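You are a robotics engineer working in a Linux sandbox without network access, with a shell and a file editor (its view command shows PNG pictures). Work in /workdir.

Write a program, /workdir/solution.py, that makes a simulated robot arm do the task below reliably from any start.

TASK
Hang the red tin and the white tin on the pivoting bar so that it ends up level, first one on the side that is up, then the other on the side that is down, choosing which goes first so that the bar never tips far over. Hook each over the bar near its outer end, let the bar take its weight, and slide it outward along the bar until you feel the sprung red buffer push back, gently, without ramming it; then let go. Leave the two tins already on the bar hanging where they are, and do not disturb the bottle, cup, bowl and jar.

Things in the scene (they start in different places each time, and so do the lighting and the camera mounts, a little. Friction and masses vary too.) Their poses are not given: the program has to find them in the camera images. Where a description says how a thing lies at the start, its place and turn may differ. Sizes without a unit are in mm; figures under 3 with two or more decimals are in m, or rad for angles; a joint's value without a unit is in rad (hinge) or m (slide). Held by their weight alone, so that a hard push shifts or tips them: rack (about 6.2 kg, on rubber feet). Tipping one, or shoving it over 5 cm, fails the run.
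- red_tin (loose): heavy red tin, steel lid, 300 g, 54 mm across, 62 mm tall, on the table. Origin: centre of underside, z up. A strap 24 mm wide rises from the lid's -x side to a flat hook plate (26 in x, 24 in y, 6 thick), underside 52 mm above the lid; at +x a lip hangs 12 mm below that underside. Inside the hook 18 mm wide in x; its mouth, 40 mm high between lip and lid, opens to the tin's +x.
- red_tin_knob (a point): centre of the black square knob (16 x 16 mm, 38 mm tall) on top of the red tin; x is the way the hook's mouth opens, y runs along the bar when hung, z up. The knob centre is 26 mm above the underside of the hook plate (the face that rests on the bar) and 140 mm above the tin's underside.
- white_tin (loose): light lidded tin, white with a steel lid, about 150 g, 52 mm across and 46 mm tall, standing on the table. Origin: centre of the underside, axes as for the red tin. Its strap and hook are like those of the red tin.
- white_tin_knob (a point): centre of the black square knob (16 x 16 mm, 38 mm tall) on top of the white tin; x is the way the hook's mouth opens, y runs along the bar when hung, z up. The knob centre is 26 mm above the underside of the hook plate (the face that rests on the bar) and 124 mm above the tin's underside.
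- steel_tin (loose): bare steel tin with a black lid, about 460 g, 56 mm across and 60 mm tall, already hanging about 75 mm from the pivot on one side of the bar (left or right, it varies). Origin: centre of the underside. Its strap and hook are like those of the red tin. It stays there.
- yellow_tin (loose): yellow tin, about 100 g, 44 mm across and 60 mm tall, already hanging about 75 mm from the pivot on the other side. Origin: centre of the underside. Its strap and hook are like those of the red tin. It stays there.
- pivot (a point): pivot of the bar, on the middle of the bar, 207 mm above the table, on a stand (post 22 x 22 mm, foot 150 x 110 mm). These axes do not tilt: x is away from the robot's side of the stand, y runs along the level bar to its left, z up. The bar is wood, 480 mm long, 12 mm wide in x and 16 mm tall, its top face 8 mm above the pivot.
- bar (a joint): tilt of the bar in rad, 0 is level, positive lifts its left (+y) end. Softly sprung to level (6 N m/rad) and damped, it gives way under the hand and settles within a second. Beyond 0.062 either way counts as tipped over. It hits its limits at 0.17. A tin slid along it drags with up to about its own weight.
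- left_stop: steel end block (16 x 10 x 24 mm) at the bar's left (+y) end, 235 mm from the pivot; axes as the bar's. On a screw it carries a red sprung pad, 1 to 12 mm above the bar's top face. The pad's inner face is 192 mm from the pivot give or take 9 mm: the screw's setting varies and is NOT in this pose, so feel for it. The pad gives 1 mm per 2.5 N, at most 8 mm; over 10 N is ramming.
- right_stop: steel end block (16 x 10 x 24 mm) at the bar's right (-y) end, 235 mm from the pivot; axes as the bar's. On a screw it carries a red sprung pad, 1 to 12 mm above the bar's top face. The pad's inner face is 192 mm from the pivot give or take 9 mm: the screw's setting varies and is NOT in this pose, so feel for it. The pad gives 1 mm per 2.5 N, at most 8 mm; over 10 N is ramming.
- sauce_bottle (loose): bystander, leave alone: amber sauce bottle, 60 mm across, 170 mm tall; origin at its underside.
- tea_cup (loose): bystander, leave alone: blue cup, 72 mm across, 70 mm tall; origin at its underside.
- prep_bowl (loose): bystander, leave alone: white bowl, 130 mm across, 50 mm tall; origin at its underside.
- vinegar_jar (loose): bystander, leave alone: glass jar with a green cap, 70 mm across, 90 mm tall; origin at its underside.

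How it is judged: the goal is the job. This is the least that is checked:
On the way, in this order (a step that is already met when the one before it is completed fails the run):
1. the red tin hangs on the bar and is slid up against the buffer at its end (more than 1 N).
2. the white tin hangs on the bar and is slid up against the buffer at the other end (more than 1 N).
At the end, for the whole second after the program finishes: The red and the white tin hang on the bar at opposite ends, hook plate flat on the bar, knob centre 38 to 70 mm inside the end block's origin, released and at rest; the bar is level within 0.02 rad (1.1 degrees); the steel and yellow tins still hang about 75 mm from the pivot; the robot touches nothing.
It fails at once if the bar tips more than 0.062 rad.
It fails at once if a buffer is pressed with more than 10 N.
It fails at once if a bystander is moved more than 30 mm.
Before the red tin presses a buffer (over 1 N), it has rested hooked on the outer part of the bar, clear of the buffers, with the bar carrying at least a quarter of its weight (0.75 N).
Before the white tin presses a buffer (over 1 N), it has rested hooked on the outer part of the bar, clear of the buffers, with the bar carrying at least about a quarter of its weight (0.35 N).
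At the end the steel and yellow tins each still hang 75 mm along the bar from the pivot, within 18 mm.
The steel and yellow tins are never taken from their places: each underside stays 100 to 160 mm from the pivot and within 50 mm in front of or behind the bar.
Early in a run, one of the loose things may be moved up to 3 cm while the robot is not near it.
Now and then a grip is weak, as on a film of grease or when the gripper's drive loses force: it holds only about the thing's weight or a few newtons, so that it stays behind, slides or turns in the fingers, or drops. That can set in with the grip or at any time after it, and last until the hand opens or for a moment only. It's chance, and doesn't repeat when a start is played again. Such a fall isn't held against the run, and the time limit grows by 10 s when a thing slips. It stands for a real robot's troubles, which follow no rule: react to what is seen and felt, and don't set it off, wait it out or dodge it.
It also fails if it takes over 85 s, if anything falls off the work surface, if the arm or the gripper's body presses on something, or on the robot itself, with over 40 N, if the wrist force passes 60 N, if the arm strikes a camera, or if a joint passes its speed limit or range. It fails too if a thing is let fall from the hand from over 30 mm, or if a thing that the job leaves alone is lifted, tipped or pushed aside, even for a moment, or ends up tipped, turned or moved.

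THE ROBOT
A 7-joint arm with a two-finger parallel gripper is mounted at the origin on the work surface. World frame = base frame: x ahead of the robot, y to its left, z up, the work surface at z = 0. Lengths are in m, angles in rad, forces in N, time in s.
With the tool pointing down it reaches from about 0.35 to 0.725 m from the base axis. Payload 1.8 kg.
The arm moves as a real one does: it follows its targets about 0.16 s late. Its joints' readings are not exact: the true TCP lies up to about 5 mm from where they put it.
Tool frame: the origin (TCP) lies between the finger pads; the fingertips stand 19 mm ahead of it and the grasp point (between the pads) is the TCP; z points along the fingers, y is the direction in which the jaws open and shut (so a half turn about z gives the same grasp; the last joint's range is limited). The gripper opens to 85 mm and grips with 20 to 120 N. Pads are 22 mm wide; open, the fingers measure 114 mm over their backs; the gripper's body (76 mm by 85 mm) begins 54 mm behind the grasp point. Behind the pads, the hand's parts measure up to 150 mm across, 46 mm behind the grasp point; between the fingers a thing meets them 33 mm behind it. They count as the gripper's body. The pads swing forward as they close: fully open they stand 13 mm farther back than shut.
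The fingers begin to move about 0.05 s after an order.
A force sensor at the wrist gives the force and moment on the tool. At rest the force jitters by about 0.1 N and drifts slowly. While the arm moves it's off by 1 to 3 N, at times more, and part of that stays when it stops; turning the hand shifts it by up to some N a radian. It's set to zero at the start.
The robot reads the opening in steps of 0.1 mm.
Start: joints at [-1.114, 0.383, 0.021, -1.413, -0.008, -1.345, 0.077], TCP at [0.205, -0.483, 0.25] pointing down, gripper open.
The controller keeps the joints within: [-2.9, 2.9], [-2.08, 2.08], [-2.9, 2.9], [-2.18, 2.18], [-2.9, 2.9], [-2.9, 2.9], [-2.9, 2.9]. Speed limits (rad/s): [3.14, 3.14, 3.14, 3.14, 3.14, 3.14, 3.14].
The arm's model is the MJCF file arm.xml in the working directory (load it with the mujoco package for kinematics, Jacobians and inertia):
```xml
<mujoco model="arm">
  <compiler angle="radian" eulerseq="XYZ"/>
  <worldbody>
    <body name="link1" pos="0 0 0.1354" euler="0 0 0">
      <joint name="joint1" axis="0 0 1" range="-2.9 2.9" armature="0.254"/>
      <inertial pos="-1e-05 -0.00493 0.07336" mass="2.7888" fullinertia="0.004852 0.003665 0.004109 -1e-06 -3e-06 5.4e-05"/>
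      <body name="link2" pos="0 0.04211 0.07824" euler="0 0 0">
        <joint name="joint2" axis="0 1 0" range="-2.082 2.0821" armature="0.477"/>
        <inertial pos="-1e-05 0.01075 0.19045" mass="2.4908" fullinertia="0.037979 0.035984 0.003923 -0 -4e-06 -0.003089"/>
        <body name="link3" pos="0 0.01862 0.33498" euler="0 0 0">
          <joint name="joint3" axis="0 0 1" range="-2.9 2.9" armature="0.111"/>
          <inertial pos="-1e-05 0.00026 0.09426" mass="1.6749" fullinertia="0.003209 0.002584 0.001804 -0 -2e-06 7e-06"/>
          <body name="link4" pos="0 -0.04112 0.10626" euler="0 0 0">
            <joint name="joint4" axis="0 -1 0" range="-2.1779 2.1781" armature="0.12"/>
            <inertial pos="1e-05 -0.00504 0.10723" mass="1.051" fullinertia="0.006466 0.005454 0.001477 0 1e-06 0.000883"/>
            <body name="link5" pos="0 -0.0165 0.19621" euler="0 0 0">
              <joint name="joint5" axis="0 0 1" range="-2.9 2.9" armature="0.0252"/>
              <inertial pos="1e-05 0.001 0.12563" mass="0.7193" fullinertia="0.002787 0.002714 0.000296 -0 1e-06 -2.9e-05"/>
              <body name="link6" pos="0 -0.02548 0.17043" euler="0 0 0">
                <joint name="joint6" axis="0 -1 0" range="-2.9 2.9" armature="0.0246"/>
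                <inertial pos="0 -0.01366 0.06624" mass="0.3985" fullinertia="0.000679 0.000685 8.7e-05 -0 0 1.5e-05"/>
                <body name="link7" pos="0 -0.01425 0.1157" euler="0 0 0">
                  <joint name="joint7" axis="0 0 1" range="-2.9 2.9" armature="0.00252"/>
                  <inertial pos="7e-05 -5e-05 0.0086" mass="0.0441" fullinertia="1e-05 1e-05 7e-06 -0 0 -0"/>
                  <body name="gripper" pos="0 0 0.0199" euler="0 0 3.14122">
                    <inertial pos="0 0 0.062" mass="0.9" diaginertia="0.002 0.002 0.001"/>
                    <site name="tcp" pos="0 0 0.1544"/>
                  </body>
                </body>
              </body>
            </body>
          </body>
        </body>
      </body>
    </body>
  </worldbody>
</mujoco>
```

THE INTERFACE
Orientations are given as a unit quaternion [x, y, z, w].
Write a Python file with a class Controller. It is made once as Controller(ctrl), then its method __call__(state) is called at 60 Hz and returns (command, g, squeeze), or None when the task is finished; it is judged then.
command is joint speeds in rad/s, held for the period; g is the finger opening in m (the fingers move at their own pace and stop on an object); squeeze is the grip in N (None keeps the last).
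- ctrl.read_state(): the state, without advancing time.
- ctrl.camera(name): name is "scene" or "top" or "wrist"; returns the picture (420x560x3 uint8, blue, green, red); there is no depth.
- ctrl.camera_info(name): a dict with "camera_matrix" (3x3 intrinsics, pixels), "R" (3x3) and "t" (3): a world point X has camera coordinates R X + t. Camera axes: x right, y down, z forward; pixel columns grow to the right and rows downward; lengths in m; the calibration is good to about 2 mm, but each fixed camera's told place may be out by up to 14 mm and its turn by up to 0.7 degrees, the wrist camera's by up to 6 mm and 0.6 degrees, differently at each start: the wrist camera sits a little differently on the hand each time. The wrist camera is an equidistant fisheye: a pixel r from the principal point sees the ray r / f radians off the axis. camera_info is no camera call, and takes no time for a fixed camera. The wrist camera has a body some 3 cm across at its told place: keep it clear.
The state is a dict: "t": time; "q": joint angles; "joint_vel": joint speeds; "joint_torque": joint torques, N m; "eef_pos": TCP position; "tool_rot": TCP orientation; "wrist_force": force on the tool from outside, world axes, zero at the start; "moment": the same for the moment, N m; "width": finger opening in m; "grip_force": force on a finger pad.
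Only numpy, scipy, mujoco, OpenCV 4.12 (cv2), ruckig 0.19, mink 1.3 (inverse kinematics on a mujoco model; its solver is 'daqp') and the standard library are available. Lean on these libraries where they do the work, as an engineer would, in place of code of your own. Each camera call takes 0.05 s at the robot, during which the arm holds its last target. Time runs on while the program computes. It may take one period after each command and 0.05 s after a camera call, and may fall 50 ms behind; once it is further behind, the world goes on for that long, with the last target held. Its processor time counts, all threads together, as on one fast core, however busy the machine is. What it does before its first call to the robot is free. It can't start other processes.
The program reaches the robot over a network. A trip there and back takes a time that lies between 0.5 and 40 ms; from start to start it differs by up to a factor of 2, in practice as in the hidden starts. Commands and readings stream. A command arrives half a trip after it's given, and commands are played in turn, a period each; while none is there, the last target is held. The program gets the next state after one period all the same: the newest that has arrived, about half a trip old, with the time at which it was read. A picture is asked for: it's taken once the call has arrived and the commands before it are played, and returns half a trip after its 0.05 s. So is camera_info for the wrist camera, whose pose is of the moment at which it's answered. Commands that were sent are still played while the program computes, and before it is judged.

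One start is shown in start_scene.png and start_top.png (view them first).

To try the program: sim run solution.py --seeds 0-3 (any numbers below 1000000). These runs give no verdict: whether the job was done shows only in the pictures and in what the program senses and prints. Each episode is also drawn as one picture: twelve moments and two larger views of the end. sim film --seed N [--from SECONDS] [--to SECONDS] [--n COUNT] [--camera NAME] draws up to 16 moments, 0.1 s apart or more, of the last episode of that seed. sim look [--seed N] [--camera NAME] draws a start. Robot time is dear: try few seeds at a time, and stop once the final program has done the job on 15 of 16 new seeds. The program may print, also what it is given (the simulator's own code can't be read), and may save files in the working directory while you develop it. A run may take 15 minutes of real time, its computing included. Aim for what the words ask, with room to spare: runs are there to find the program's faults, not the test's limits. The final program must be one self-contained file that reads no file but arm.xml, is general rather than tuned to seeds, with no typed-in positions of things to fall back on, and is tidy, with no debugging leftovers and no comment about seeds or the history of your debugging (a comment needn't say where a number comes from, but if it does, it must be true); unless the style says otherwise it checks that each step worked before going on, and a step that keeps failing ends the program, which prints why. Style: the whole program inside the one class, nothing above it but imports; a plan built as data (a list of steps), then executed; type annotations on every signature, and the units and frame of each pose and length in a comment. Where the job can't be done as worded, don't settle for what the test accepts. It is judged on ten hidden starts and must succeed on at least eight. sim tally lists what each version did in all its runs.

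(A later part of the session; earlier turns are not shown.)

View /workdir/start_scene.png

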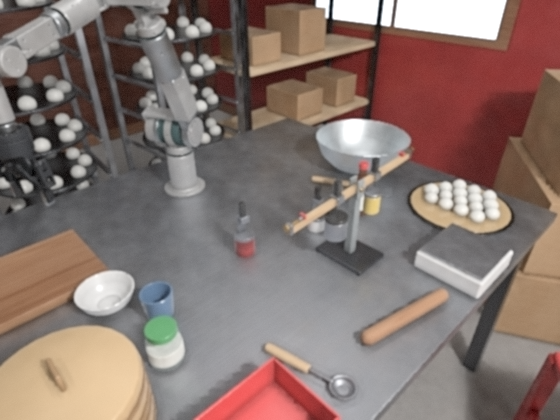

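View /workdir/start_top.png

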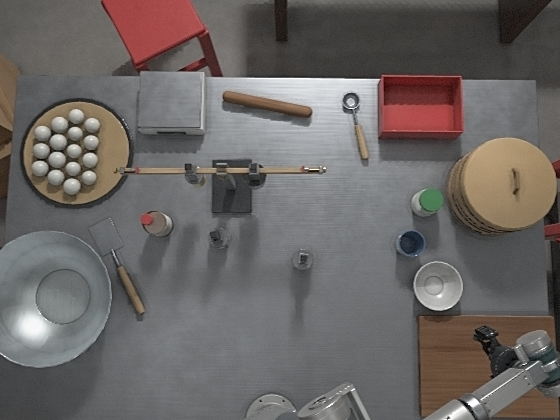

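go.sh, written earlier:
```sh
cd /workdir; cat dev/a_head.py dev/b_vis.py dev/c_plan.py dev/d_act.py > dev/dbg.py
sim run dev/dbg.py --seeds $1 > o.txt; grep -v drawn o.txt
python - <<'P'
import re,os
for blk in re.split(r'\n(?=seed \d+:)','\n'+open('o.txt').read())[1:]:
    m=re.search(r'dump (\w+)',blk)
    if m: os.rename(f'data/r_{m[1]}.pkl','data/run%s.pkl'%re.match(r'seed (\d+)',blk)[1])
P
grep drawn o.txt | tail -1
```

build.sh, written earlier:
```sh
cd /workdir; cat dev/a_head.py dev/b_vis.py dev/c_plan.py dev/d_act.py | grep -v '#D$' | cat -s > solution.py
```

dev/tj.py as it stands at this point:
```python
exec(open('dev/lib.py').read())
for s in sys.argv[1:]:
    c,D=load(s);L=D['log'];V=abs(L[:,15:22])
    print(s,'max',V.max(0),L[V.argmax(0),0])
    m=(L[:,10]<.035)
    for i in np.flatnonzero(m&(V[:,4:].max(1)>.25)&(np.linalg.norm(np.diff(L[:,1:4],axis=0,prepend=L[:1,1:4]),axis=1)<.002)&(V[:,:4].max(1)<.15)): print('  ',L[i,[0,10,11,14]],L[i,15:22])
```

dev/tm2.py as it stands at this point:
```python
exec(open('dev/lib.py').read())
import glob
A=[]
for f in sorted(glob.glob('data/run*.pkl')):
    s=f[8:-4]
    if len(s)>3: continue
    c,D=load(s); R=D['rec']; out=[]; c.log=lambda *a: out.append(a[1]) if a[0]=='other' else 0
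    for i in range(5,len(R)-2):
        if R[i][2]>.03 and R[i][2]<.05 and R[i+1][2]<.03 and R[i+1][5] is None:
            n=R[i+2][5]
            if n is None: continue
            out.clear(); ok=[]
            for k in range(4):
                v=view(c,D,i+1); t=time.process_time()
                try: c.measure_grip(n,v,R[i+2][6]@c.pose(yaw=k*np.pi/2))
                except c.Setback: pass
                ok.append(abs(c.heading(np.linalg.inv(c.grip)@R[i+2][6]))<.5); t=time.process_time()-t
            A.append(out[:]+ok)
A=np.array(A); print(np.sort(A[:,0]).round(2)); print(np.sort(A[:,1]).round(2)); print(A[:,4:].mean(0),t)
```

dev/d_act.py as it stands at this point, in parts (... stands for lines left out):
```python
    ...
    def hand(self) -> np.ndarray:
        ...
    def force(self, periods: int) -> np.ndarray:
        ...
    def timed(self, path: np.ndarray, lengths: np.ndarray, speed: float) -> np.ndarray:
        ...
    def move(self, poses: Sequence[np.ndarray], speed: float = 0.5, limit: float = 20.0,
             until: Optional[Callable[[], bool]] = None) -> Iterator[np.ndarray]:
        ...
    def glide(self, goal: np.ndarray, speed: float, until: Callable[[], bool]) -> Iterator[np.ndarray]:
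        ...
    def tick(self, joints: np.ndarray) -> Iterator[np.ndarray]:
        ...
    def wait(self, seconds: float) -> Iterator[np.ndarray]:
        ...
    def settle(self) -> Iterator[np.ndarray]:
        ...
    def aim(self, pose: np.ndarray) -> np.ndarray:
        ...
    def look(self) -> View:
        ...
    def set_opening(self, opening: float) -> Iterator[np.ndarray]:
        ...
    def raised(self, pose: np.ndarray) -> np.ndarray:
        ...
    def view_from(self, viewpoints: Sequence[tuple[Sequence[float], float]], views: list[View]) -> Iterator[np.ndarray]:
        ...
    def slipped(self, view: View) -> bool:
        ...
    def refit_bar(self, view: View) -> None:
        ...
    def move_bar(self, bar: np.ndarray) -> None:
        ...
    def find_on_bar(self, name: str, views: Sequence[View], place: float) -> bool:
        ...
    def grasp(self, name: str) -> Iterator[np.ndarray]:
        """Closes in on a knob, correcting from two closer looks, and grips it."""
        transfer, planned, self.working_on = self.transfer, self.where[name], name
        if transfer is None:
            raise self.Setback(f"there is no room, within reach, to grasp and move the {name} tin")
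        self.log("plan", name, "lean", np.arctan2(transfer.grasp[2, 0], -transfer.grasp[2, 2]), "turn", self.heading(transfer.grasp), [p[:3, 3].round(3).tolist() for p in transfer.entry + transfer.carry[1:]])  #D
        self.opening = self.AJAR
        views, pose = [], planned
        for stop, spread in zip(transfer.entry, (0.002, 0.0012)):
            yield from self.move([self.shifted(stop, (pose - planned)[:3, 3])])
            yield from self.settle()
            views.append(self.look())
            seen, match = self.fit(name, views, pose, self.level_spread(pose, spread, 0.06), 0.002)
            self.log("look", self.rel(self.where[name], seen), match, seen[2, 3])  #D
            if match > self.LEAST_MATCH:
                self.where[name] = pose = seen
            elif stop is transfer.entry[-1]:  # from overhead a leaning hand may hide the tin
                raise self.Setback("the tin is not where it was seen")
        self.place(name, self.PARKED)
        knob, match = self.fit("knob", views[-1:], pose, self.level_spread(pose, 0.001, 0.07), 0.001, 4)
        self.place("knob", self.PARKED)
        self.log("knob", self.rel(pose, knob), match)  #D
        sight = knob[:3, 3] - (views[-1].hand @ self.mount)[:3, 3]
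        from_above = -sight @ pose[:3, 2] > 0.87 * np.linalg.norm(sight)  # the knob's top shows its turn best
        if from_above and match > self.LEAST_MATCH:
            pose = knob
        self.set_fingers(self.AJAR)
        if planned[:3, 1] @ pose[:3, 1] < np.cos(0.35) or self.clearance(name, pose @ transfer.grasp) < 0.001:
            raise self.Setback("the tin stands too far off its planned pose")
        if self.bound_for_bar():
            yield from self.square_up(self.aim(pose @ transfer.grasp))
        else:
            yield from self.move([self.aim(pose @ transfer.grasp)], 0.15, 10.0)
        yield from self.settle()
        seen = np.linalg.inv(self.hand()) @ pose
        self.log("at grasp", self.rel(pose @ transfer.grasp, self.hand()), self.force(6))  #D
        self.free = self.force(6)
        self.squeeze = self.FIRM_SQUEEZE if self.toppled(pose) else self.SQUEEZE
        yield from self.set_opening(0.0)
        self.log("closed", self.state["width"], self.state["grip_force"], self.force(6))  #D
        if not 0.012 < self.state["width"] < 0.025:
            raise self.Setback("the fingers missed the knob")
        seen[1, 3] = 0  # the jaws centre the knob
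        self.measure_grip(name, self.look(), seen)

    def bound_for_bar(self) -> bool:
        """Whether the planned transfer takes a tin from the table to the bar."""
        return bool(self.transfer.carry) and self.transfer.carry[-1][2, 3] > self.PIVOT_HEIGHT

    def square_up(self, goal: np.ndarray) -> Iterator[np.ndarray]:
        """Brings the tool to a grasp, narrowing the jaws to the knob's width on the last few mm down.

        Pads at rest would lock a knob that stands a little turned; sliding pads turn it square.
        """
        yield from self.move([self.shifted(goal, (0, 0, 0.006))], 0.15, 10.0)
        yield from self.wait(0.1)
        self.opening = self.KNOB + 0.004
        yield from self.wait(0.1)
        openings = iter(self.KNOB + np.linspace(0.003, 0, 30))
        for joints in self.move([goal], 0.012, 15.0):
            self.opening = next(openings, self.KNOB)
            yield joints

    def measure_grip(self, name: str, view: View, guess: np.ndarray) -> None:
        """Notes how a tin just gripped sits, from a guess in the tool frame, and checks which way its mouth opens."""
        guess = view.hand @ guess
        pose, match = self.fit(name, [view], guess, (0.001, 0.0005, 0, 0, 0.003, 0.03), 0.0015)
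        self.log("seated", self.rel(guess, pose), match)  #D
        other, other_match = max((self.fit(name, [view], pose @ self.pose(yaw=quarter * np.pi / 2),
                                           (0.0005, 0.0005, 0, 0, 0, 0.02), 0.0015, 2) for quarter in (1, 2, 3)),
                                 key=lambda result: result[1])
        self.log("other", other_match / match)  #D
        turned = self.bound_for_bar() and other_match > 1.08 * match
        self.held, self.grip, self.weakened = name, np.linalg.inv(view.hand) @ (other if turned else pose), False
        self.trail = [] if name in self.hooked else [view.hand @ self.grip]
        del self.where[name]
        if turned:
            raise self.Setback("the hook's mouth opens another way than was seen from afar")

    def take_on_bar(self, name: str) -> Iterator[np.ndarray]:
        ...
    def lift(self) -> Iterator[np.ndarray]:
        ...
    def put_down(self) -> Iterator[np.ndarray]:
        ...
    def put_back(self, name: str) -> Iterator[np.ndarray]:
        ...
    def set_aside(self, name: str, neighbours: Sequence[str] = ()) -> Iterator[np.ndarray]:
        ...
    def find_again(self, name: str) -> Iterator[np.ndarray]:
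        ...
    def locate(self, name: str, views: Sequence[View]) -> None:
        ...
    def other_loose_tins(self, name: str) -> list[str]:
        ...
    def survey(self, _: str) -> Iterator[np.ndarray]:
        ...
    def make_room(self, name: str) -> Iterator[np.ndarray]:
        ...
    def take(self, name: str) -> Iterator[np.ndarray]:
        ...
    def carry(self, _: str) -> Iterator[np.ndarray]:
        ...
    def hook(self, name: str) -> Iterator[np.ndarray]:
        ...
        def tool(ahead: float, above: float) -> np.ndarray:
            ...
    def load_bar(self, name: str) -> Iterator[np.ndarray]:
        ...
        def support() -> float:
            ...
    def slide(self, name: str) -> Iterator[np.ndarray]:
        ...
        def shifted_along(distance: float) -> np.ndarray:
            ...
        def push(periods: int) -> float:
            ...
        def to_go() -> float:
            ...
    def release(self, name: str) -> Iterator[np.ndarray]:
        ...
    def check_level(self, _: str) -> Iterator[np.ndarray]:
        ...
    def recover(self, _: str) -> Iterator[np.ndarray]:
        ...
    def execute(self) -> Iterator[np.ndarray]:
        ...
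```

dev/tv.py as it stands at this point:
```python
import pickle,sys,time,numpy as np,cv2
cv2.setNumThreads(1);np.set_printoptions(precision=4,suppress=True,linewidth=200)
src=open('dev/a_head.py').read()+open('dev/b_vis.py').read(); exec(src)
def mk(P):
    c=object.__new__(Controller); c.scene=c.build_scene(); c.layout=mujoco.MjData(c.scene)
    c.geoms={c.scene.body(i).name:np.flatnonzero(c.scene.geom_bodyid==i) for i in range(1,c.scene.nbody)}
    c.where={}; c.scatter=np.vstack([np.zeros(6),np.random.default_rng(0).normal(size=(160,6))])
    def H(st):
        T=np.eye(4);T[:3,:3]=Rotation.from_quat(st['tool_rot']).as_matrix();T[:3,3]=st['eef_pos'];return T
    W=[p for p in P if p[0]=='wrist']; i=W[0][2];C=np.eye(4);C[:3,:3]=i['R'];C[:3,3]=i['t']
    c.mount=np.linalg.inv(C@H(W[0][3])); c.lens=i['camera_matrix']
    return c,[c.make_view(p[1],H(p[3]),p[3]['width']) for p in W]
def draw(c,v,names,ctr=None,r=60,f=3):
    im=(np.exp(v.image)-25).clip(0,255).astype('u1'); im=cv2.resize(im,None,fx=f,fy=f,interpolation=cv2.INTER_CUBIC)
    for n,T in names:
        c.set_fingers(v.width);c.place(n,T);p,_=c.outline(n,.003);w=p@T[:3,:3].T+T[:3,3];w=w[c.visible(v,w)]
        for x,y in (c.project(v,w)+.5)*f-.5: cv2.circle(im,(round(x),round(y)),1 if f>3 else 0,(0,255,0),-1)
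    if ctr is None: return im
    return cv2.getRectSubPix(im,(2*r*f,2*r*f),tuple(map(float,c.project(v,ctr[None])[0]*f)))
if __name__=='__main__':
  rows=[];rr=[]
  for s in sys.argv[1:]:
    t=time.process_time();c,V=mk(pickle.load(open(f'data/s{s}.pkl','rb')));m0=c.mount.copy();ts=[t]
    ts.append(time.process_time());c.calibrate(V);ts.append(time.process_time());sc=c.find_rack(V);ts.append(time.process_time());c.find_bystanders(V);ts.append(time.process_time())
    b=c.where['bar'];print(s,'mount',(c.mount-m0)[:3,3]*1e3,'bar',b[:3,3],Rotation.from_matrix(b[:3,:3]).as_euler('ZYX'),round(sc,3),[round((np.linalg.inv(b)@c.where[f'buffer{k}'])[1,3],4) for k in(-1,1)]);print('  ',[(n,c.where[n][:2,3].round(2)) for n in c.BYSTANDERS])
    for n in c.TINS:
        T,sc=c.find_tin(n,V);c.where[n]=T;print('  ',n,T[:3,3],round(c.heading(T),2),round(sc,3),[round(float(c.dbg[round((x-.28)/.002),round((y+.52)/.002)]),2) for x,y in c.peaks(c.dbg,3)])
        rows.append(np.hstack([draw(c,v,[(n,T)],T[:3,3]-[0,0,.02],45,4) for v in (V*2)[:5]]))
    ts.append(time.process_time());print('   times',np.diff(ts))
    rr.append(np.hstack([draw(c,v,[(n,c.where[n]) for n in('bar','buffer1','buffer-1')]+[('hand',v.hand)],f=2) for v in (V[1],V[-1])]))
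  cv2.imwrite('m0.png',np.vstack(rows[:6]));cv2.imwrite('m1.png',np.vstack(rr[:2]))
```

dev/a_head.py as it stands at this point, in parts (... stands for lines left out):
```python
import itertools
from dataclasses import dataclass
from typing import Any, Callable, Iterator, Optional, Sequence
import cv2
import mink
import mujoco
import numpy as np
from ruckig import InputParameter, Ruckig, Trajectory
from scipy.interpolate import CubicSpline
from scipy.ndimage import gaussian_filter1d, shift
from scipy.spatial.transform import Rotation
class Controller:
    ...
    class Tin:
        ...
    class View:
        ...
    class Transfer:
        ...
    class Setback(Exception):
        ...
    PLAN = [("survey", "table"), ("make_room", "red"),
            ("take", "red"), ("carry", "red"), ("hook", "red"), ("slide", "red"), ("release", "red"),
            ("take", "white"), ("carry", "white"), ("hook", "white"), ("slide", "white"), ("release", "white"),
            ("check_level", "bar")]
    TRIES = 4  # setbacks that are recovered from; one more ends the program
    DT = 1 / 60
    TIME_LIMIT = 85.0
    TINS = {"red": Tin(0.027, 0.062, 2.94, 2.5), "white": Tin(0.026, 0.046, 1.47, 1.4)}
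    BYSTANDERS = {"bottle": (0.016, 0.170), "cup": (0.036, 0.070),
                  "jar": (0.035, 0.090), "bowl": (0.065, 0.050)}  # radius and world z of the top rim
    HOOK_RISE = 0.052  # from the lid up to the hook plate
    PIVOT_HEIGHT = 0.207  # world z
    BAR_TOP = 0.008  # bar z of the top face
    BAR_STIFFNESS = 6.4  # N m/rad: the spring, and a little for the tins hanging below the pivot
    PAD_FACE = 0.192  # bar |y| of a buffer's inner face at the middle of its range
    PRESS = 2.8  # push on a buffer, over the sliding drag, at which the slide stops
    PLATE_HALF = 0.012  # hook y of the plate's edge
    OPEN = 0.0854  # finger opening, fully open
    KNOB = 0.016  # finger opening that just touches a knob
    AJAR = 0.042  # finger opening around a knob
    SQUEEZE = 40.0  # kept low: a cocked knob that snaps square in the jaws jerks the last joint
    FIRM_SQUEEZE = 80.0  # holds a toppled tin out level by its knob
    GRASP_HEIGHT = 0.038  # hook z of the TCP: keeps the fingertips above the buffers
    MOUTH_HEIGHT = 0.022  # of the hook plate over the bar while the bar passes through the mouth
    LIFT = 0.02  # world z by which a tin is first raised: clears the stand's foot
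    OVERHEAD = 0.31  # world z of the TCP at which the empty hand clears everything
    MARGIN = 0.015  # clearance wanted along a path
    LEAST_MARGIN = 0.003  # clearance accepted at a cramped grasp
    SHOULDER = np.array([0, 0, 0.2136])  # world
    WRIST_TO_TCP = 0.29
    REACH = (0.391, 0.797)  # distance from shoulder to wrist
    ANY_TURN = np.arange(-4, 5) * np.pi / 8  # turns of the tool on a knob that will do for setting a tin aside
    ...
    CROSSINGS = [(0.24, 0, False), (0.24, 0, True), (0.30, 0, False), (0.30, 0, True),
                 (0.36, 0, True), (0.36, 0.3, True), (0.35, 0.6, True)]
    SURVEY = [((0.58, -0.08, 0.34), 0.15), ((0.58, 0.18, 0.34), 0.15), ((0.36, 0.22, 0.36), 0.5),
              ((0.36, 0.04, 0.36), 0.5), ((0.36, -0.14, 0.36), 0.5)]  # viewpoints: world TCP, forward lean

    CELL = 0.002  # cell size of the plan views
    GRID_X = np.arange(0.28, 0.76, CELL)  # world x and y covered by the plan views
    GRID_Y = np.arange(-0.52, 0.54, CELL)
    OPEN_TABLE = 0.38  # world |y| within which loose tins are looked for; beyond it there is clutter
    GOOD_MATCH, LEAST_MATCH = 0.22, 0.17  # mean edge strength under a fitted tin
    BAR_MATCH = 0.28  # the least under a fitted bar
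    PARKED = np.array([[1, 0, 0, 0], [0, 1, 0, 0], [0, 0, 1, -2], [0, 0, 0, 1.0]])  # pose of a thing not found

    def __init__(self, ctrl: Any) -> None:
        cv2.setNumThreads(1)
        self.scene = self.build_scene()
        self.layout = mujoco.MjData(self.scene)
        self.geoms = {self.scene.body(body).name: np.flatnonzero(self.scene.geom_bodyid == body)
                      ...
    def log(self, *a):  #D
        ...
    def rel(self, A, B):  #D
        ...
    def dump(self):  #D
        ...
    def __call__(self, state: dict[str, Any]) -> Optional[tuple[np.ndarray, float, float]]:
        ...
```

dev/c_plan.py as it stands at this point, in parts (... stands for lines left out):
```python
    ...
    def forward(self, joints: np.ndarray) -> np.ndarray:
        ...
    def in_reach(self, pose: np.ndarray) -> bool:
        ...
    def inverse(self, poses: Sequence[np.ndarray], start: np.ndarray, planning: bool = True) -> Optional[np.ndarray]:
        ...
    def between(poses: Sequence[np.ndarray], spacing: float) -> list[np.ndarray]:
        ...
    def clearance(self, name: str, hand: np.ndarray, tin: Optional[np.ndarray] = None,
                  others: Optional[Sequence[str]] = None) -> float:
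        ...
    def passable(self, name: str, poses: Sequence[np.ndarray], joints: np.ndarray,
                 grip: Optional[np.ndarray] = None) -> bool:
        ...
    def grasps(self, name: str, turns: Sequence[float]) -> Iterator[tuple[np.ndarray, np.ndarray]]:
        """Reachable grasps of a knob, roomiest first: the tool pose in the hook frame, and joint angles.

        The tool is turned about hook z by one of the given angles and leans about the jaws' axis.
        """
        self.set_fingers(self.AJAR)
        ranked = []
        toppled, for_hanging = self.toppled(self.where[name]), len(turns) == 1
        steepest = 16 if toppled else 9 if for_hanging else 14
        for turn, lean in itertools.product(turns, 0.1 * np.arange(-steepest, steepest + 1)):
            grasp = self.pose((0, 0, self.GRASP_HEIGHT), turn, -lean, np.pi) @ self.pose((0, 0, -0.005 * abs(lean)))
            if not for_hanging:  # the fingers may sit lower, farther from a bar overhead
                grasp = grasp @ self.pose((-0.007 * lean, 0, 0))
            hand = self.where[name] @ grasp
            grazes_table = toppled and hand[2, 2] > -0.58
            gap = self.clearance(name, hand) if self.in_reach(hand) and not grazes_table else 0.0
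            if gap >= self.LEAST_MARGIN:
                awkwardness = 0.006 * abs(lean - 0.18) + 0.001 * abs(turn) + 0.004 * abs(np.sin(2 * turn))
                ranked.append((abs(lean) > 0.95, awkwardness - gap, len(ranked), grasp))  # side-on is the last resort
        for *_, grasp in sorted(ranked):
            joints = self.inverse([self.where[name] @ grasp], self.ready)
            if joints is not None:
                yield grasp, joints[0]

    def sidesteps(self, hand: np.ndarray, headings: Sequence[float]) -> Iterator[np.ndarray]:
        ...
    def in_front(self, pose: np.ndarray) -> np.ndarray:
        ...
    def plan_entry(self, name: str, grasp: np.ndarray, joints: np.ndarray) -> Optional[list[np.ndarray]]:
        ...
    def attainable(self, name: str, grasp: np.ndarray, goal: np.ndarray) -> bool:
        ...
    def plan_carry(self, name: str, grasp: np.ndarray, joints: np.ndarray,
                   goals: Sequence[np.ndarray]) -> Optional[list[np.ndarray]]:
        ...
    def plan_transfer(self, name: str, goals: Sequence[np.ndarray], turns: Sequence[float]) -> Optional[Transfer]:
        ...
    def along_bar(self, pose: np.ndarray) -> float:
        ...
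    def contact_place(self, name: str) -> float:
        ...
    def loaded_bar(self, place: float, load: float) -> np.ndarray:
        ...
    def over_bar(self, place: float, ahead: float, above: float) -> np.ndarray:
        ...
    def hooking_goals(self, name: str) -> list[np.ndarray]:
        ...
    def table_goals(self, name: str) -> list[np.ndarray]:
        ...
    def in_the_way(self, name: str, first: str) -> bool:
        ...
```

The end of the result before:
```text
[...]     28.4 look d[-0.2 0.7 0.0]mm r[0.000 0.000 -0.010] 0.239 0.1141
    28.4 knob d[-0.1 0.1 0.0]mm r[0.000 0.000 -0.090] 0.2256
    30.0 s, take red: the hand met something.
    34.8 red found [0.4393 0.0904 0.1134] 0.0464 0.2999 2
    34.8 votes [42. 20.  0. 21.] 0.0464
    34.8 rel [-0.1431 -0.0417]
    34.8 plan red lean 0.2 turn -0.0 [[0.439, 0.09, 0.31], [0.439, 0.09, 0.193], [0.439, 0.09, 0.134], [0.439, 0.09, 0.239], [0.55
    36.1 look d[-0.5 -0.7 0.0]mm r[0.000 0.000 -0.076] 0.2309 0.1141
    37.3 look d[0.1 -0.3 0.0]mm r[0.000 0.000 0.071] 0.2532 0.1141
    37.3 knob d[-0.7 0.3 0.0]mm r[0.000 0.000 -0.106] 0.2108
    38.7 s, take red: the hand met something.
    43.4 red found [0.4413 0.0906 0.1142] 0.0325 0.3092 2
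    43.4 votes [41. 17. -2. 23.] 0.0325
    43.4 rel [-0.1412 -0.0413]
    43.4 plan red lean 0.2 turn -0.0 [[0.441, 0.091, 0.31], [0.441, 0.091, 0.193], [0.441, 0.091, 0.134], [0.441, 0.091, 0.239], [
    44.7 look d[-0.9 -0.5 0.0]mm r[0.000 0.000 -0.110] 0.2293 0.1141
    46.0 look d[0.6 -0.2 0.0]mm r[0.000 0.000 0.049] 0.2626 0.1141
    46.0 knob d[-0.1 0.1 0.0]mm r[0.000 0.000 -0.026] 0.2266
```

```bash
cd /workdir; cat > dev/ty.py <<'P'
exec(open('dev/lib.py').read())
import glob
A=[]
for f in sorted(glob.glob('data/run*.pkl')):
    s=f[8:-4]
    if len(s)>3 or s in('4','214'): continue
    c,D=load(s); R=D['rec']
    for i in range(5,len(R)-2):
        if .03<R[i][2]<.05 and R[i+1][2]<.03 and R[i+1][5] is None and R[i+2][5]:
            n=R[i+2][5]; v=view(c,D,i+1); truth=v.hand@R[i+2][6]
            for k in range(2): truth=c.fit(n,[v],truth,(.0005,.0005,0,0,0,.03),.001,3)[0]
            whole=R[i+1][4][n]; v=view(c,D,i); c.place(n,c.PARKED)
            knob,m=c.fit('knob',[v],whole,(.001,.001,0,0,0,.07),.001,4); c.place('knob',c.PARKED)
            one=c.fit(n,[v],whole,(.001,.001,0,0,0,.06),.001,4)[0]
            e=lambda T:c.heading(np.linalg.inv(truth)@T)
            A.append((m,e(whole),e(knob),e(one),(e(whole)+e(knob))/2,(e(one)+e(knob))/2,np.median([e(whole),e(knob),e(one)])))
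A=np.array(sorted(A)); print(A.round(3)); print(np.sqrt((A[:,1:]**2).mean(0)),abs(A[:,1:]).max(0))
P
python dev/ty.py
```

```text
[[ 0.218  0.017 -0.121  0.013 -0.052 -0.054  0.013]
 [ 0.255 -0.042 -0.    -0.053 -0.021 -0.027 -0.042]
 [ 0.264 -0.026 -0.018  0.    -0.022 -0.009 -0.018]
 [ 0.27   0.034  0.002  0.014  0.018  0.008  0.014]
 [ 0.276  0.033 -0.028  0.016  0.003 -0.006  0.016]
 [ 0.278  0.035 -0.003  0.014  0.016  0.006  0.014]
 [ 0.279  0.012 -0.049  0.011 -0.018 -0.019  0.011]
 [ 0.281  0.05  -0.005  0.044  0.022  0.019  0.044]
 [ 0.284  0.085  0.022  0.048  0.053  0.035  0.048]
 [ 0.284  0.012  0.055  0.032  0.033  0.044  0.032]
 [ 0.286 -0.072 -0.058 -0.093 -0.065 -0.075 -0.072]
 [ 0.289  0.089  0.077  0.096  0.083  0.087  0.089]
 [ 0.294 -0.061 -0.02  -0.034 -0.04  -0.027 -0.034]
 [ 0.296  0.009  0.025  0.066  0.017  0.045  0.025]
 [ 0.296 -0.057 -0.033 -0.052 -0.045 -0.043 -0.052]
 [ 0.301 -0.002 -0.012 -0.002 -0.007 -0.007 -0.002]
 [ 0.302 -0.005 -0.03   0.019 -0.017 -0.006 -0.005]
 [ 0.302 -0.042 -0.059 -0.066 -0.05  -0.062 -0.059]
 [ 0.305 -0.001 -0.005 -0.011 -0.003 -0.008 -0.005]
 [ 0.311  0.043  0.065  0.032  0.054  0.048  0.043]
 [ 0.311  0.036 -0.074  0.    -0.019 -0.037  0.   ]
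 [ 0.316 -0.016 -0.064 -0.016 -0.04  -0.04  -0.016]
 [ 0.317 -0.019 -0.005 -0.019 -0.012 -0.012 -0.019]
 [ 0.321 -0.165 -0.081 -0.115 -0.123 -0.098 -0.115]
 [ 0.324  0.017 -0.009  0.019  0.004  0.005  0.017]
 [ 0.325 -0.034  0.008 -0.055 -0.013 -0.023 -0.034]
 [ 0.326  0.049  0.015  0.047  0.032  0.031  0.047]
 [ 0.329  0.052  0.038  0.046  0.045  0.042  0.046]
 [ 0.33  -0.103 -0.047 -0.12  -0.075 -0.084 -0.103]
 [ 0.331  0.041  0.008  0.029  0.025  0.019  0.029]
 [ 0.334  0.073  0.023  0.101  0.048  0.062  0.073]
 [ 0.334  0.121  0.076  0.133  0.098  0.104  0.121]
 [ 0.335 -0.032  0.033  0.052  0.001  0.043  0.033]
 [ 0.337  0.048  0.035  0.093  0.041  0.064  0.048]
 [ 0.345  0.058  0.018  0.053  0.038  0.036  0.053]
 [ 0.345  0.002 -0.003 -0.088 -0.001 -0.046 -0.003]
 [ 0.391 -0.003 -0.014 -0.003 -0.009 -0.009 -0.003]
 [ 0.43  -0.022 -0.057 -0.022 -0.04  -0.039 -0.022]
 [ 0.432  0.047 -0.032  0.036  0.008  0.002  0.036]
 [ 0.44  -0.048 -0.007 -0.05  -0.028 -0.029 -0.048]
 [ 0.503 -0.008 -0.202 -0.01  -0.105 -0.106 -0.01 ]]
[0.0541 0.0533 0.0567 0.0457 0.0476 0.0476] [0.1654 0.2023 0.1328 0.1234 0.1062 0.1212]
```

```bash
cd /workdir; python - <<'P'
exec(open('dev/ed.py').read())
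s=open('dev/d_act.py').read()
a=s.index('    def square_up(');b=s.index('    def measure_grip(')
s=s[:a]+'''    def square_up(self, goal: np.ndarray) -> Iterator[np.ndarray]:
        """Lowers the tool to a grasp, narrowing the jaws on the way as fast as the knob gives way to a light touch.

        Pads at rest would lock a knob that stands a little turned; sliding pads turn it square.
        """
        yield from self.move([self.shifted(goal, (0, 0, 0.016))], 0.15, 10.0)
        yield from self.wait(0.1)
        self.opening = self.KNOB + 0.003
        for joints in self.move([goal], 0.016):
            if self.state["width"] < self.opening + 0.001 and self.state["grip_force"] < 0.8:
                self.opening = max(self.opening - 0.004 * self.DT, self.KNOB + 0.0002)
            yield joints

'''+s[b:]
open('dev/d_act.py','w').write(s)
edit('dev/d_act.py',[
('''        if self.bound_for_bar():
            yield from self.square_up''','''        straight_down = np.allclose(transfer.entry[-1][:2, 3], (planned @ transfer.grasp)[:2, 3])
        if straight_down and self.bound_for_bar():
            yield from self.square_up'''),
("if from_above and match > self.LEAST_MATCH:","if from_above and match > self.KNOB_MATCH:")])
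edit('dev/a_head.py',[("    BAR_MATCH = 0.28  # the least under a fitted bar\n","    BAR_MATCH, KNOB_MATCH = 0.28, 0.25  # the least under a fitted bar, and under a knob fitted by itself\n")])
edit('dev/c_plan.py',[("0.004 * abs(np.sin(2 * turn))","0.008 * abs(np.sin(2 * turn))")])
P
cat dev/[a-d]_*.py > dev/i1.py; python - <<'P'
s=open('/workdir/dev/i1.py').read()
s=s.replace("        straight_down = np","        pose = pose @ self.pose(yaw=0.12 if name == 'red' else -0.12) if self.bound_for_bar() else pose\n        straight_down = np")
open('/workdir/dev/i1.py','w').write(s)
P
sim run dev/i1.py --seeds 4 > o.txt; grep -vE " (buffer|eased|bar d|votes|found|rel|mount|other|look|grip d) ?" o.txt | cut -c1-130; mv data/r_7aa8cd.pkl data/run9304.pkl; python - <<'P'
exec(open('dev/lib.py').read())
L=load(9304)[1]['log']
for i in np.flatnonzero((L[1:,10]<.021)&(L[:-1,10]>=.021))[-2:]:
  print()
  for r in L[i:i+80:3]: print(r[[0,3,6,7,8,9,10,11,14,21]])
P
```

```text
seed 4: ran (65.63 s, 1.16 s of it while the program computed)
  peaks (forces smoothed over 0.04 s; joint_speed as a share of its limit): {'wrist_N': 10.47, 'joint_speed': 0.49}
  printed:
    7.9 aside white [ 0.44   -0.15    0.1181]
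    7.9 plan white lean -0.6 turn -0.3927 [[0.63, -0.04, 0.31], [0.63, -0.04, 0.156], [0.636, -0.04, 0.118], [0.647, -0.041, 0.364
    12.0 knob d[0.3 -0.7 0.0]mm r[0.000 0.000 -0.001] 0.298
    14.6 at grasp d[0.1 0.2 0.8]mm r[-0.001 0.002 -0.000] [ 4.7672 -1.3748 -0.39  ]
    14.9 closed 0.0184 38.8922 [ 5.01   -1.3217 -0.3282]
    15.0 seated d[-0.0 0.1 -0.0]mm r[-0.000 -0.002 -0.030] 0.3165
    15.8 lifted [-0.1913 -0.2482 -1.5889]
    23.8 stands [ 0.4396 -0.1488  0.0981] -0.1564 0.3229
    23.8 plan red lean 0.2 turn -0.0 [[0.437, 0.089, 0.31], [0.437, 0.089, 0.193], [0.437, 0.089, 0.134], [0.437, 0.089, 0.239], [
    26.5 knob d[0.4 0.2 0.0]mm r[0.000 0.000 -0.047] 0.2391
    28.4 at grasp d[-0.2 -0.0 0.3]mm r[0.000 0.001 0.001] [ 3.9617 -1.1197  0.604 ]
    28.6 closed 0.0152 41.1123 [ 3.5921 -0.9897  2.2929]
    28.7 seated d[-0.3 -0.6 -0.0]mm r[-0.000 -0.006 0.001] 0.371
    29.5 lifted [-0.0627 -0.1769 -3.7772]
    34.9 engaged [-0.0959 -0.3716 -0.2489] d[0.5 -0.6 5.2]mm r[0.000 -0.002 0.001]
    36.4 loaded [ 0.3207 -0.0093  2.3772] 2.5
    39.9 pressed 3.6138 drag 0.3832 past 0.002 [-1.6651 -3.9414  2.2726]
    42.6 plan white lean 0.2 turn -0.0 [[0.439, -0.149, 0.31], [0.439, -0.149, 0.177], [0.44, -0.149, 0.118], [0.44, -0.149, 0.239
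    46.0 knob d[-0.6 -0.3 0.0]mm r[0.000 0.000 -0.068] 0.2652
    48.1 at grasp d[-0.2 -0.1 0.2]mm r[-0.000 0.001 -0.000] [ 2.6328 -1.0457  1.367 ]
    48.3 closed 0.0152 41.2647 [ 2.6544 -1.4352  2.0595]
    48.4 seated d[0.3 -0.0 0.0]mm r[0.000 -0.001 0.003] 0.3778
    49.2 lifted [-0.1833 -0.1959 -2.6682]
    53.6 engaged [0.2923 0.0389 0.763 ] d[0.2 0.1 5.3]mm r[-0.000 -0.001 0.000]
    54.7 loaded [-0.0683  0.1466  2.0434] 1.4
    55.2 loaded [0.5717 0.4199 1.9004] 1.4
    59.0 pressed 3.7631 drag 0.2574 past 0.0025 [0.762  4.0308 1.6317]
    dump 7aa8cd
seed 4 drawn, picture: /workdir/pics/film_74_4.png
1 run

[27.2333  0.166   0.1682  4.0933 -0.948   0.6796  0.0212  0.      0.0288  0.0058]
[27.2833  0.1652  0.1675  3.8696 -1.0048  0.5947  0.019   0.      0.031   0.0031]
[27.3333  0.1644  0.1668  4.5398 -1.0146  0.4247  0.0189  0.      0.0313  0.0035]
[27.3833  0.1636  0.166   4.2803 -0.9598  0.5067  0.0187  0.      0.0286  0.0024]
[27.4333  0.1628  0.1653  4.4243 -0.9999  0.2308  0.0185  0.      0.0264  0.0012]
[27.4833  0.162   0.1645  4.1373 -1.4872  0.192   0.0183  0.      0.0365  0.0022]
[27.5333  0.1613  0.1637  4.1042 -1.1533  0.5964  0.0181  0.      0.0398  0.0017]
[27.5833  0.1605  0.1629  3.8169 -1.1053  0.693   0.0179  0.0397  0.0292  0.001 ]
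[27.6333  0.1597  0.1621  3.7658 -1.5121  0.3991  0.0177  0.0316  0.038   0.0014]
[27.6833  0.1589  0.1613  3.8681 -1.42    0.8168  0.0175  0.0847  0.0424  0.0016]
[27.7333  0.1581  0.1606  4.091  -1.2452  0.609   0.0173  0.1145  0.0361  0.0008]
[27.7833  0.1574  0.1598  4.002  -1.1898  0.7754  0.017   0.1447  0.035   0.0021]
[27.8333  0.1566  0.159   4.0359 -1.232   1.041   0.0169  0.1516  0.0438  0.0008]
[27.8833  0.1558  0.1582  3.9879 -0.7731  1.0753  0.0167  0.2219  0.0487  0.0017]
[27.9333  0.155   0.1575  3.8723 -0.5789  1.3088  0.0165  0.2543  0.0519  0.0029]
[27.9833  0.1542  0.1567  3.5884 -0.5806  1.1211  0.0163  0.3729  0.0465  0.2065]
[28.0333  0.1535  0.1559  3.7127 -1.1366  0.5276  0.0162  0.2718  0.048   0.0003]
[28.0833  0.1527  0.1551  3.4823 -0.6352  0.6159  0.0162  0.2771  0.05   -0.0174]
[28.1333  0.1525  0.1543  3.7556 -0.4315  0.7032  0.0162  0.2824  0.0474 -0.0143]
[28.1833  0.1525  0.1536  3.5079 -0.4746  0.2917  0.0162  0.2834  0.054  -0.0117]
[28.2333  0.1525  0.1532  3.7724 -0.7593  0.6167  0.0162  0.2872  0.0497 -0.01  ]
[28.2833  0.1525  0.1529  3.8992 -1.065   0.5377  0.0162  0.2926  0.0515 -0.0087]
[28.3333  0.1525  0.1528  3.9351 -1.1908  0.5828  0.0162  0.2953  0.0452 -0.0064]
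[28.3833  0.1525  0.1527  3.9706 -0.9466  0.6658  0.0162  0.2971  0.0515 -0.0056]
[28.4333  0.1525  0.1527  4.0515 -0.9471  0.8606  0.0162  0.2983  0.0569 -0.0047]
[28.4833  0.1525  0.1528  3.3667 -0.9604  3.6119  0.0152 41.3907  0.0646  0.0009]
[28.5333  0.1525  0.1528  3.7049 -0.9217  1.7655  0.0152 41.0652  0.0375  0.0007]

[46.9417  0.15    0.1522  2.7437 -1.248   0.2739  0.0212  0.      0.0245  0.0067]
[46.9917  0.1492  0.1515  2.6823 -1.5434  0.6108  0.019   0.0748  0.0219  0.0035]
[47.0417  0.1484  0.1508  2.6884 -1.3994  0.0728  0.0189  0.085   0.0294  0.0018]
[47.0917  0.1476  0.1501  2.5035 -0.9327  0.3946  0.0187  0.1054  0.0273  0.0007]
[47.1417  0.1468  0.1493  2.1405 -1.6343  0.755   0.0185  0.0786  0.0237  0.    ]
[47.1917  0.146   0.1486  2.0006 -1.6357  1.6099  0.0183  0.6459  0.0328 -0.0954]
[47.2417  0.1452  0.1481  2.0682 -1.8413  1.8088  0.0181  0.779   0.0384  0.0119]
[47.2917  0.1444  0.1474  2.321  -1.6841  2.0677  0.0179  0.94    0.0352  0.0099]
[47.3417  0.1436  0.1466  2.2613 -1.523   1.2044  0.0178  0.6324  0.0282  0.0087]
[47.3917  0.1428  0.1455  2.3881 -1.3673  1.2765  0.0177  0.5096  0.0269  0.0071]
[47.4417  0.142   0.1447  2.4795 -1.064   1.4786  0.0176  0.7465  0.0393  0.0061]
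[47.4917  0.1412  0.1439  2.3368 -1.6129  1.2645  0.0174  0.7635  0.0392  0.0056]
[47.5417  0.1404  0.1431  1.9183 -1.6487  1.6111  0.0172  0.7248  0.0345  0.0061]
[47.5917  0.1396  0.1422  2.1114 -1.147   1.5695  0.0169  0.69    0.0325  0.0054]
[47.6417  0.1388  0.1414  2.0606 -1.8358  1.5159  0.0168  0.6626  0.0254  0.0042]
[47.6917  0.138   0.1405  2.747  -1.5444  1.3331  0.0166  0.6471  0.0336  0.0047]
[47.7417  0.1372  0.1397  2.9693 -1.686   1.276   0.0164  0.6441  0.0256  0.0042]
[47.7917  0.1367  0.1389  3.0838 -1.2394  1.3283  0.0162  0.5093  0.0329  0.0013]
[47.8417  0.1367  0.138   2.9674 -1.0081  0.8834  0.0162  0.4973  0.033   0.0023]
[47.8917  0.1367  0.1374  2.6533 -0.9155  1.3455  0.0162  0.5252  0.0302  0.0013]
[47.9417  0.1367  0.1371  2.5873 -1.0049  1.3075  0.0162  0.544   0.0318  0.0009]
[47.9917  0.1367  0.1369  2.705  -1.1871  1.2185  0.0162  0.5551  0.03    0.0007]
[48.0417  0.1367  0.1368  2.4984 -1.0074  1.3804  0.0162  0.5613  0.0346  0.0001]
[48.0917  0.1367  0.1368  2.5243 -1.0384  1.3139  0.0162  0.5643  0.0354  0.0004]
[48.1417  0.1367  0.1369  1.6745 -0.89    1.7124  0.0152 37.4752  0.0277  0.0372]
[48.1917  0.1367  0.1369  2.347  -0.987   3.4052  0.0152 41.3324  0.019  -0.0022]
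[48.2417  0.1367  0.1369  2.7067 -1.5153  2.4272  0.0152 41.2498  0.0238  0.013 ]
```

```bash
cd /workdir; bash dev/build.sh; awk 'length>120{print FNR": "$0}' solution.py; md5sum solution.py; sim run solution.py --seeds 220-227 > f1.txt; grep -v drawn f1.txt | sed 's/(forces.*limit)//'
```

```text
059cb13e7545281eb9646f6ced098388  solution.py
seed 220: ran (62.98 s, 1.55 s of it while the program computed)
  peaks : {'wrist_N': 9.66, 'joint_speed': 0.49}
  printed:
    Both tins hang at their buffers; the bar is level (+0.005 rad).
seed 221: ran (44.48 s, 2.91 s of it while the program computed)
  peaks : {'wrist_N': 2.63, 'joint_speed': 0.49}
  printed:
    8.0 s, survey table: the red tin was not found.
    17.1 s, survey table: the red tin was not found.
    25.7 s, survey table: the red tin was not found.
    34.3 s, survey table: the red tin was not found.
    42.7 s, survey table: the red tin was not found.
    Giving up: too many setbacks.
seed 222: ran (50.98 s, 1.34 s of it while the program computed)
  peaks : {'wrist_N': 5.31, 'joint_speed': 0.49}
  printed:
    Both tins hang at their buffers; the bar is level (-0.020 rad).
seed 223: ran (50.76 s, 1.34 s of it while the program computed)
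  peaks : {'wrist_N': 5.38, 'joint_speed': 0.49}
  printed:
    Both tins hang at their buffers; the bar is level (+0.007 rad).
seed 224: ran (51.03 s, 1.51 s of it while the program computed)
  peaks : {'wrist_N': 5.34, 'joint_speed': 0.49}
  printed:
    Both tins hang at their buffers; the bar is level (-0.002 rad).
seed 225: ran (53.44 s, 1.78 s of it while the program computed)
  peaks : {'wrist_N': 5.39, 'joint_speed': 0.49}
  printed:
    Both tins hang at their buffers; the bar is level (+0.006 rad).
seed 226: ran (51.49 s, 1.38 s of it while the program computed)
  peaks : {'wrist_N': 5.39, 'joint_speed': 0.49}
  printed:
    Both tins hang at their buffers; the bar is level (-0.006 rad).
seed 227: ran (51.45 s, 1.32 s of it while the program computed)
  peaks : {'wrist_N': 5.06, 'joint_speed': 0.49}
  printed:
    Both tins hang at their buffers; the bar is level (+0.009 rad).
8 run
```

```bash
cd /workdir; grep "22[12] drawn" f1.txt; sed -i 's/^    TRIES = 4 /    TRIES = 0 /' dev/a_head.py; bash dev/go.sh 221 | cut -c1-200; sed -i 's/^    TRIES = 0 /    TRIES = 4 /' dev/a_head.py; python - <<'P'
exec(open('dev/lib.py').read())
c,D=load(221); ims=[r[0] for r in D['rec']]+[D['end'][1]]
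cv2.imwrite('m.png',np.vstack([np.hstack(ims[:3]),np.hstack(ims[3:6])]))
P
```

View /workdir/m.png

```text
seed 221 drawn, picture: /workdir/pics/film_82_221.png
seed 222 drawn, picture: /workdir/pics/film_82_222.png
seed 221: ran (10.36 s, 0.95 s of it while the program computed)
  peaks (forces smoothed over 0.04 s; joint_speed as a share of its limit): {'wrist_N': 2.63, 'joint_speed': 0.49}
  printed:
    8.0 mount [-2.9608  1.7152  1.6621] bar [0.6275 0.0476 0.2051] 0.0554 -0.0463 0.5107 [-0.201, 0.192]
    8.0 red found [ 0.  0. -2.] 0.0 0.0 5
    8.0 red toppled [ 0.7572 -0.3943  0.0261] 1.8185 roll 0.4454 0.0831
    8.0 s, survey table: the red tin was not found.
    Giving up: too many setbacks.
    dump 16323d
1 run
seed 221 drawn, picture: /workdir/pics/film_83_221.png
```

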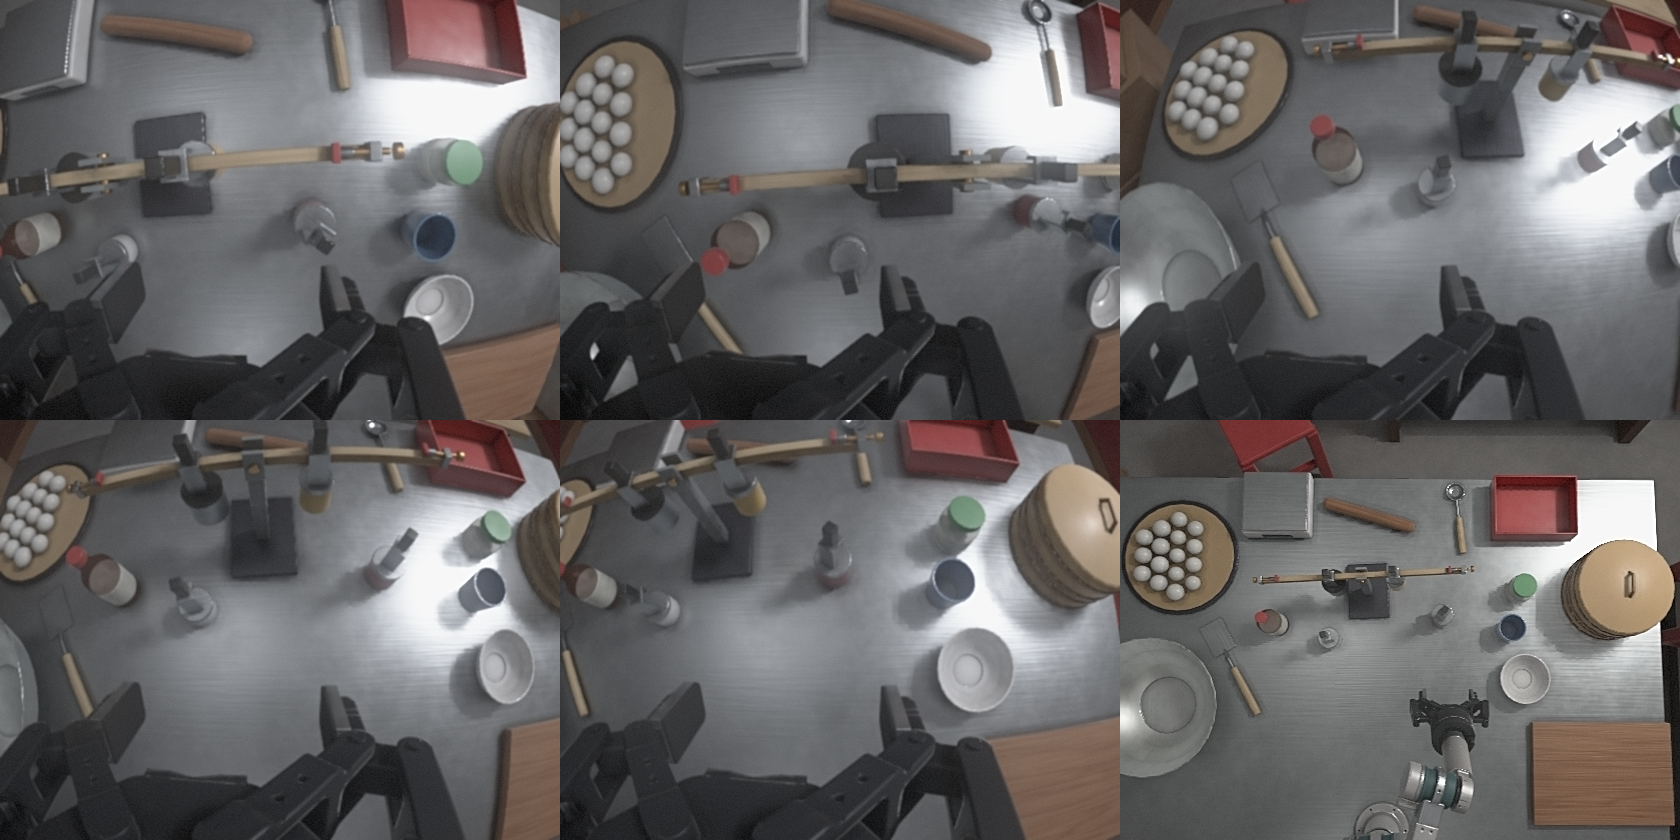

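```bash
cd /workdir; cat > dev/tr.py <<'P'
exec(open('dev/lib.py').read())
import glob
def samples(self,name,views,pose,depth):
    radius, height = self.TINS[name].radius, self.TINS[name].height
    angle = np.linspace(0, 2 * np.pi, 24, endpoint=False)
    outward = np.c_[np.cos(angle), np.sin(angle), 0 * angle] @ pose[:3, :3].T
    points = pose[:3, 3] - (self.HOOK_RISE + depth * height) * pose[:3, 2] + radius * outward
    lid = pose[:3, 3] - self.HOOK_RISE * pose[:3, 2] + .8*radius * outward
    out=[];L=[]
    for view in views:
        sight = (view.hand @ self.mount)[:3, 3] - points
        f=np.sum(sight * outward, axis=1)/np.linalg.norm(sight, axis=1)
        ok=(f>.2)&self.visible(view, points)
        columns, rows = self.project(view, points[ok]).round().astype(int).T
        out.extend(view.image[rows, columns] @ (0, -1, 1))
        columns, rows = self.project(view, lid[self.visible(view,lid)]).round().astype(int).T
        L.extend(view.image[rows, columns] @ (0, -1, 1))
    return np.array(out),np.median(L)
c,D=load(221); c.state['t']=0; vs=[view(c,D,i) for i in range(5)]; c.where=dict(D['where']); c.restore_scene()
plain=c.colour_agrees; c.colour_agrees=lambda n,v,p:(print(n,p[:2,3],[np.round(np.percentile(x,(50,75)),3) if np.size(x) else None for x in samples(c,n,v,p,.55)],'%.3f'%c.fit(n,v,p,(.001,.001,.001,0,0,.1),.005,2)[1]),False)[1]
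for first in (0,2):
  for n in ('red','white'): c.search_table(n,vs[first:]); c.place(n,c.PARKED)
for f in sorted(glob.glob('data/run*.pkl')):
    s=f[8:-4]
    if s=='221' or len(s)>3: continue
    c,D=load(s); vs=[view(c,D,i) for i in (2,3,4)]; view(c,D,5); o=s
    for n in ('red','white'):
        S,l=samples(c,n,vs,c.where[n],.55)
        o+='  %s med %.3f p75 %.3f lid %.3f'%(n,np.median(S),np.percentile(S,75),l)
    print(o)
P
python dev/tr.py
```

```text
red [ 0.5577 -0.1511] [array([0.073, 0.105]), array([-0.014, -0.014])] 0.262
red [0.4934 0.145 ] [array([-0.007, -0.006]), array([-0.017, -0.017])] 0.183
red [ 0.6883 -0.3891] [array([-0.019, -0.011]), array([-0.009, -0.009])] -0.009
red [ 0.6389 -0.2553] [array([-0.012, -0.004]), array([-0.012, -0.012])] 0.029
white [0.4945 0.1445] [array([-0.007, -0.006]), array([-0.017, -0.017])] 0.269
white [ 0.5643 -0.1535] [array([0.068, 0.093]), array([-0.014, -0.014])] 0.208
white [0.5569 0.0753] [array([-0.014, -0.01 ]), array([-0.012, -0.012])] 0.037
white [ 0.4825 -0.2523] [array([-0.014, -0.004]), array([-0.018, -0.018])] 0.069
red [ 0.5576 -0.1519] [array([0.053, 0.084]), array([-0.014, -0.014])] 0.313
red [ 0.7441 -0.2851] [array([0.   , 0.007]), array([0.2, 0.2])] 0.145
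red [ 0.7432 -0.2825] [array([-0.003,  0.007]), array([0.214, 0.214])] 0.142
red [0.5489 0.053 ] [array([-0.015, -0.014]), array([-0.013, -0.013])] 0.072
white [ 0.5644 -0.1503] [array([0.048, 0.079]), array([-0.016, -0.016])] 0.226
white [0.4968 0.147 ] [array([-0.013, -0.006]), array([-0.017, -0.017])] 0.246
white [ 0.4813 -0.2526] [array([-0.007, -0.004]), array([-0.018, -0.018])] 0.105
white [ 0.5369 -0.1245] [array([-0.013, -0.008]), array([0., 0.])] 0.098
10  red med 0.172 p75 0.241 lid -0.010  white med 0.000 p75 0.000 lid -0.016
100  red med 0.183 p75 0.275 lid 0.008  white med 0.007 p75 0.007 lid 0.005
101  red med 0.184 p75 0.229 lid -0.011  white med 0.000 p75 0.000 lid -0.011
102  red med 0.257 p75 0.297 lid -0.008  white med 0.000 p75 0.000 lid -0.007
103  red med 0.184 p75 0.188 lid 0.009  white med 0.009 p75 0.014 lid 0.009
104  red med 0.161 p75 0.233 lid -0.007  white med 0.000 p75 0.000 lid -0.008
105  red med 0.248 p75 0.323 lid -0.016  white med -0.009 p75 0.000 lid -0.017
11  red med 0.213 p75 0.251 lid 0.000  white med 0.000 p75 0.008 lid 0.000
15  red med 0.176 p75 0.192 lid -0.007  white med 0.010 p75 0.016 lid -0.008
18  red med 0.175 p75 0.203 lid -0.010  white med 0.000 p75 0.000 lid -0.014
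19  red med 0.164 p75 0.228 lid -0.008  white med 0.000 p75 0.000 lid -0.008
206  red med 0.134 p75 0.242 lid -0.011  white med 0.000 p75 0.000 lid -0.010
21  red med 0.167 p75 0.279 lid -0.007  white med 0.008 p75 0.008 lid 0.000
214  red med 0.192 p75 0.257 lid -0.008  white med 0.000 p75 0.006 lid -0.008
27  red med 0.235 p75 0.285 lid -0.022  white med -0.014 p75 -0.010 lid -0.021
29  red med 0.297 p75 0.325 lid -0.006  white med 0.007 p75 0.008 lid 0.000
30  red med 0.193 p75 0.283 lid 0.000  white med 0.016 p75 0.016 lid 0.008
39  red med 0.277 p75 0.324 lid -0.018  white med -0.008 p75 0.000 lid -0.017
4  red med 0.336 p75 0.358 lid 0.014  white med 0.017 p75 0.024 lid 0.013
41  red med 0.255 p75 0.274 lid 0.009  white med 0.027 p75 0.033 lid 0.007
```

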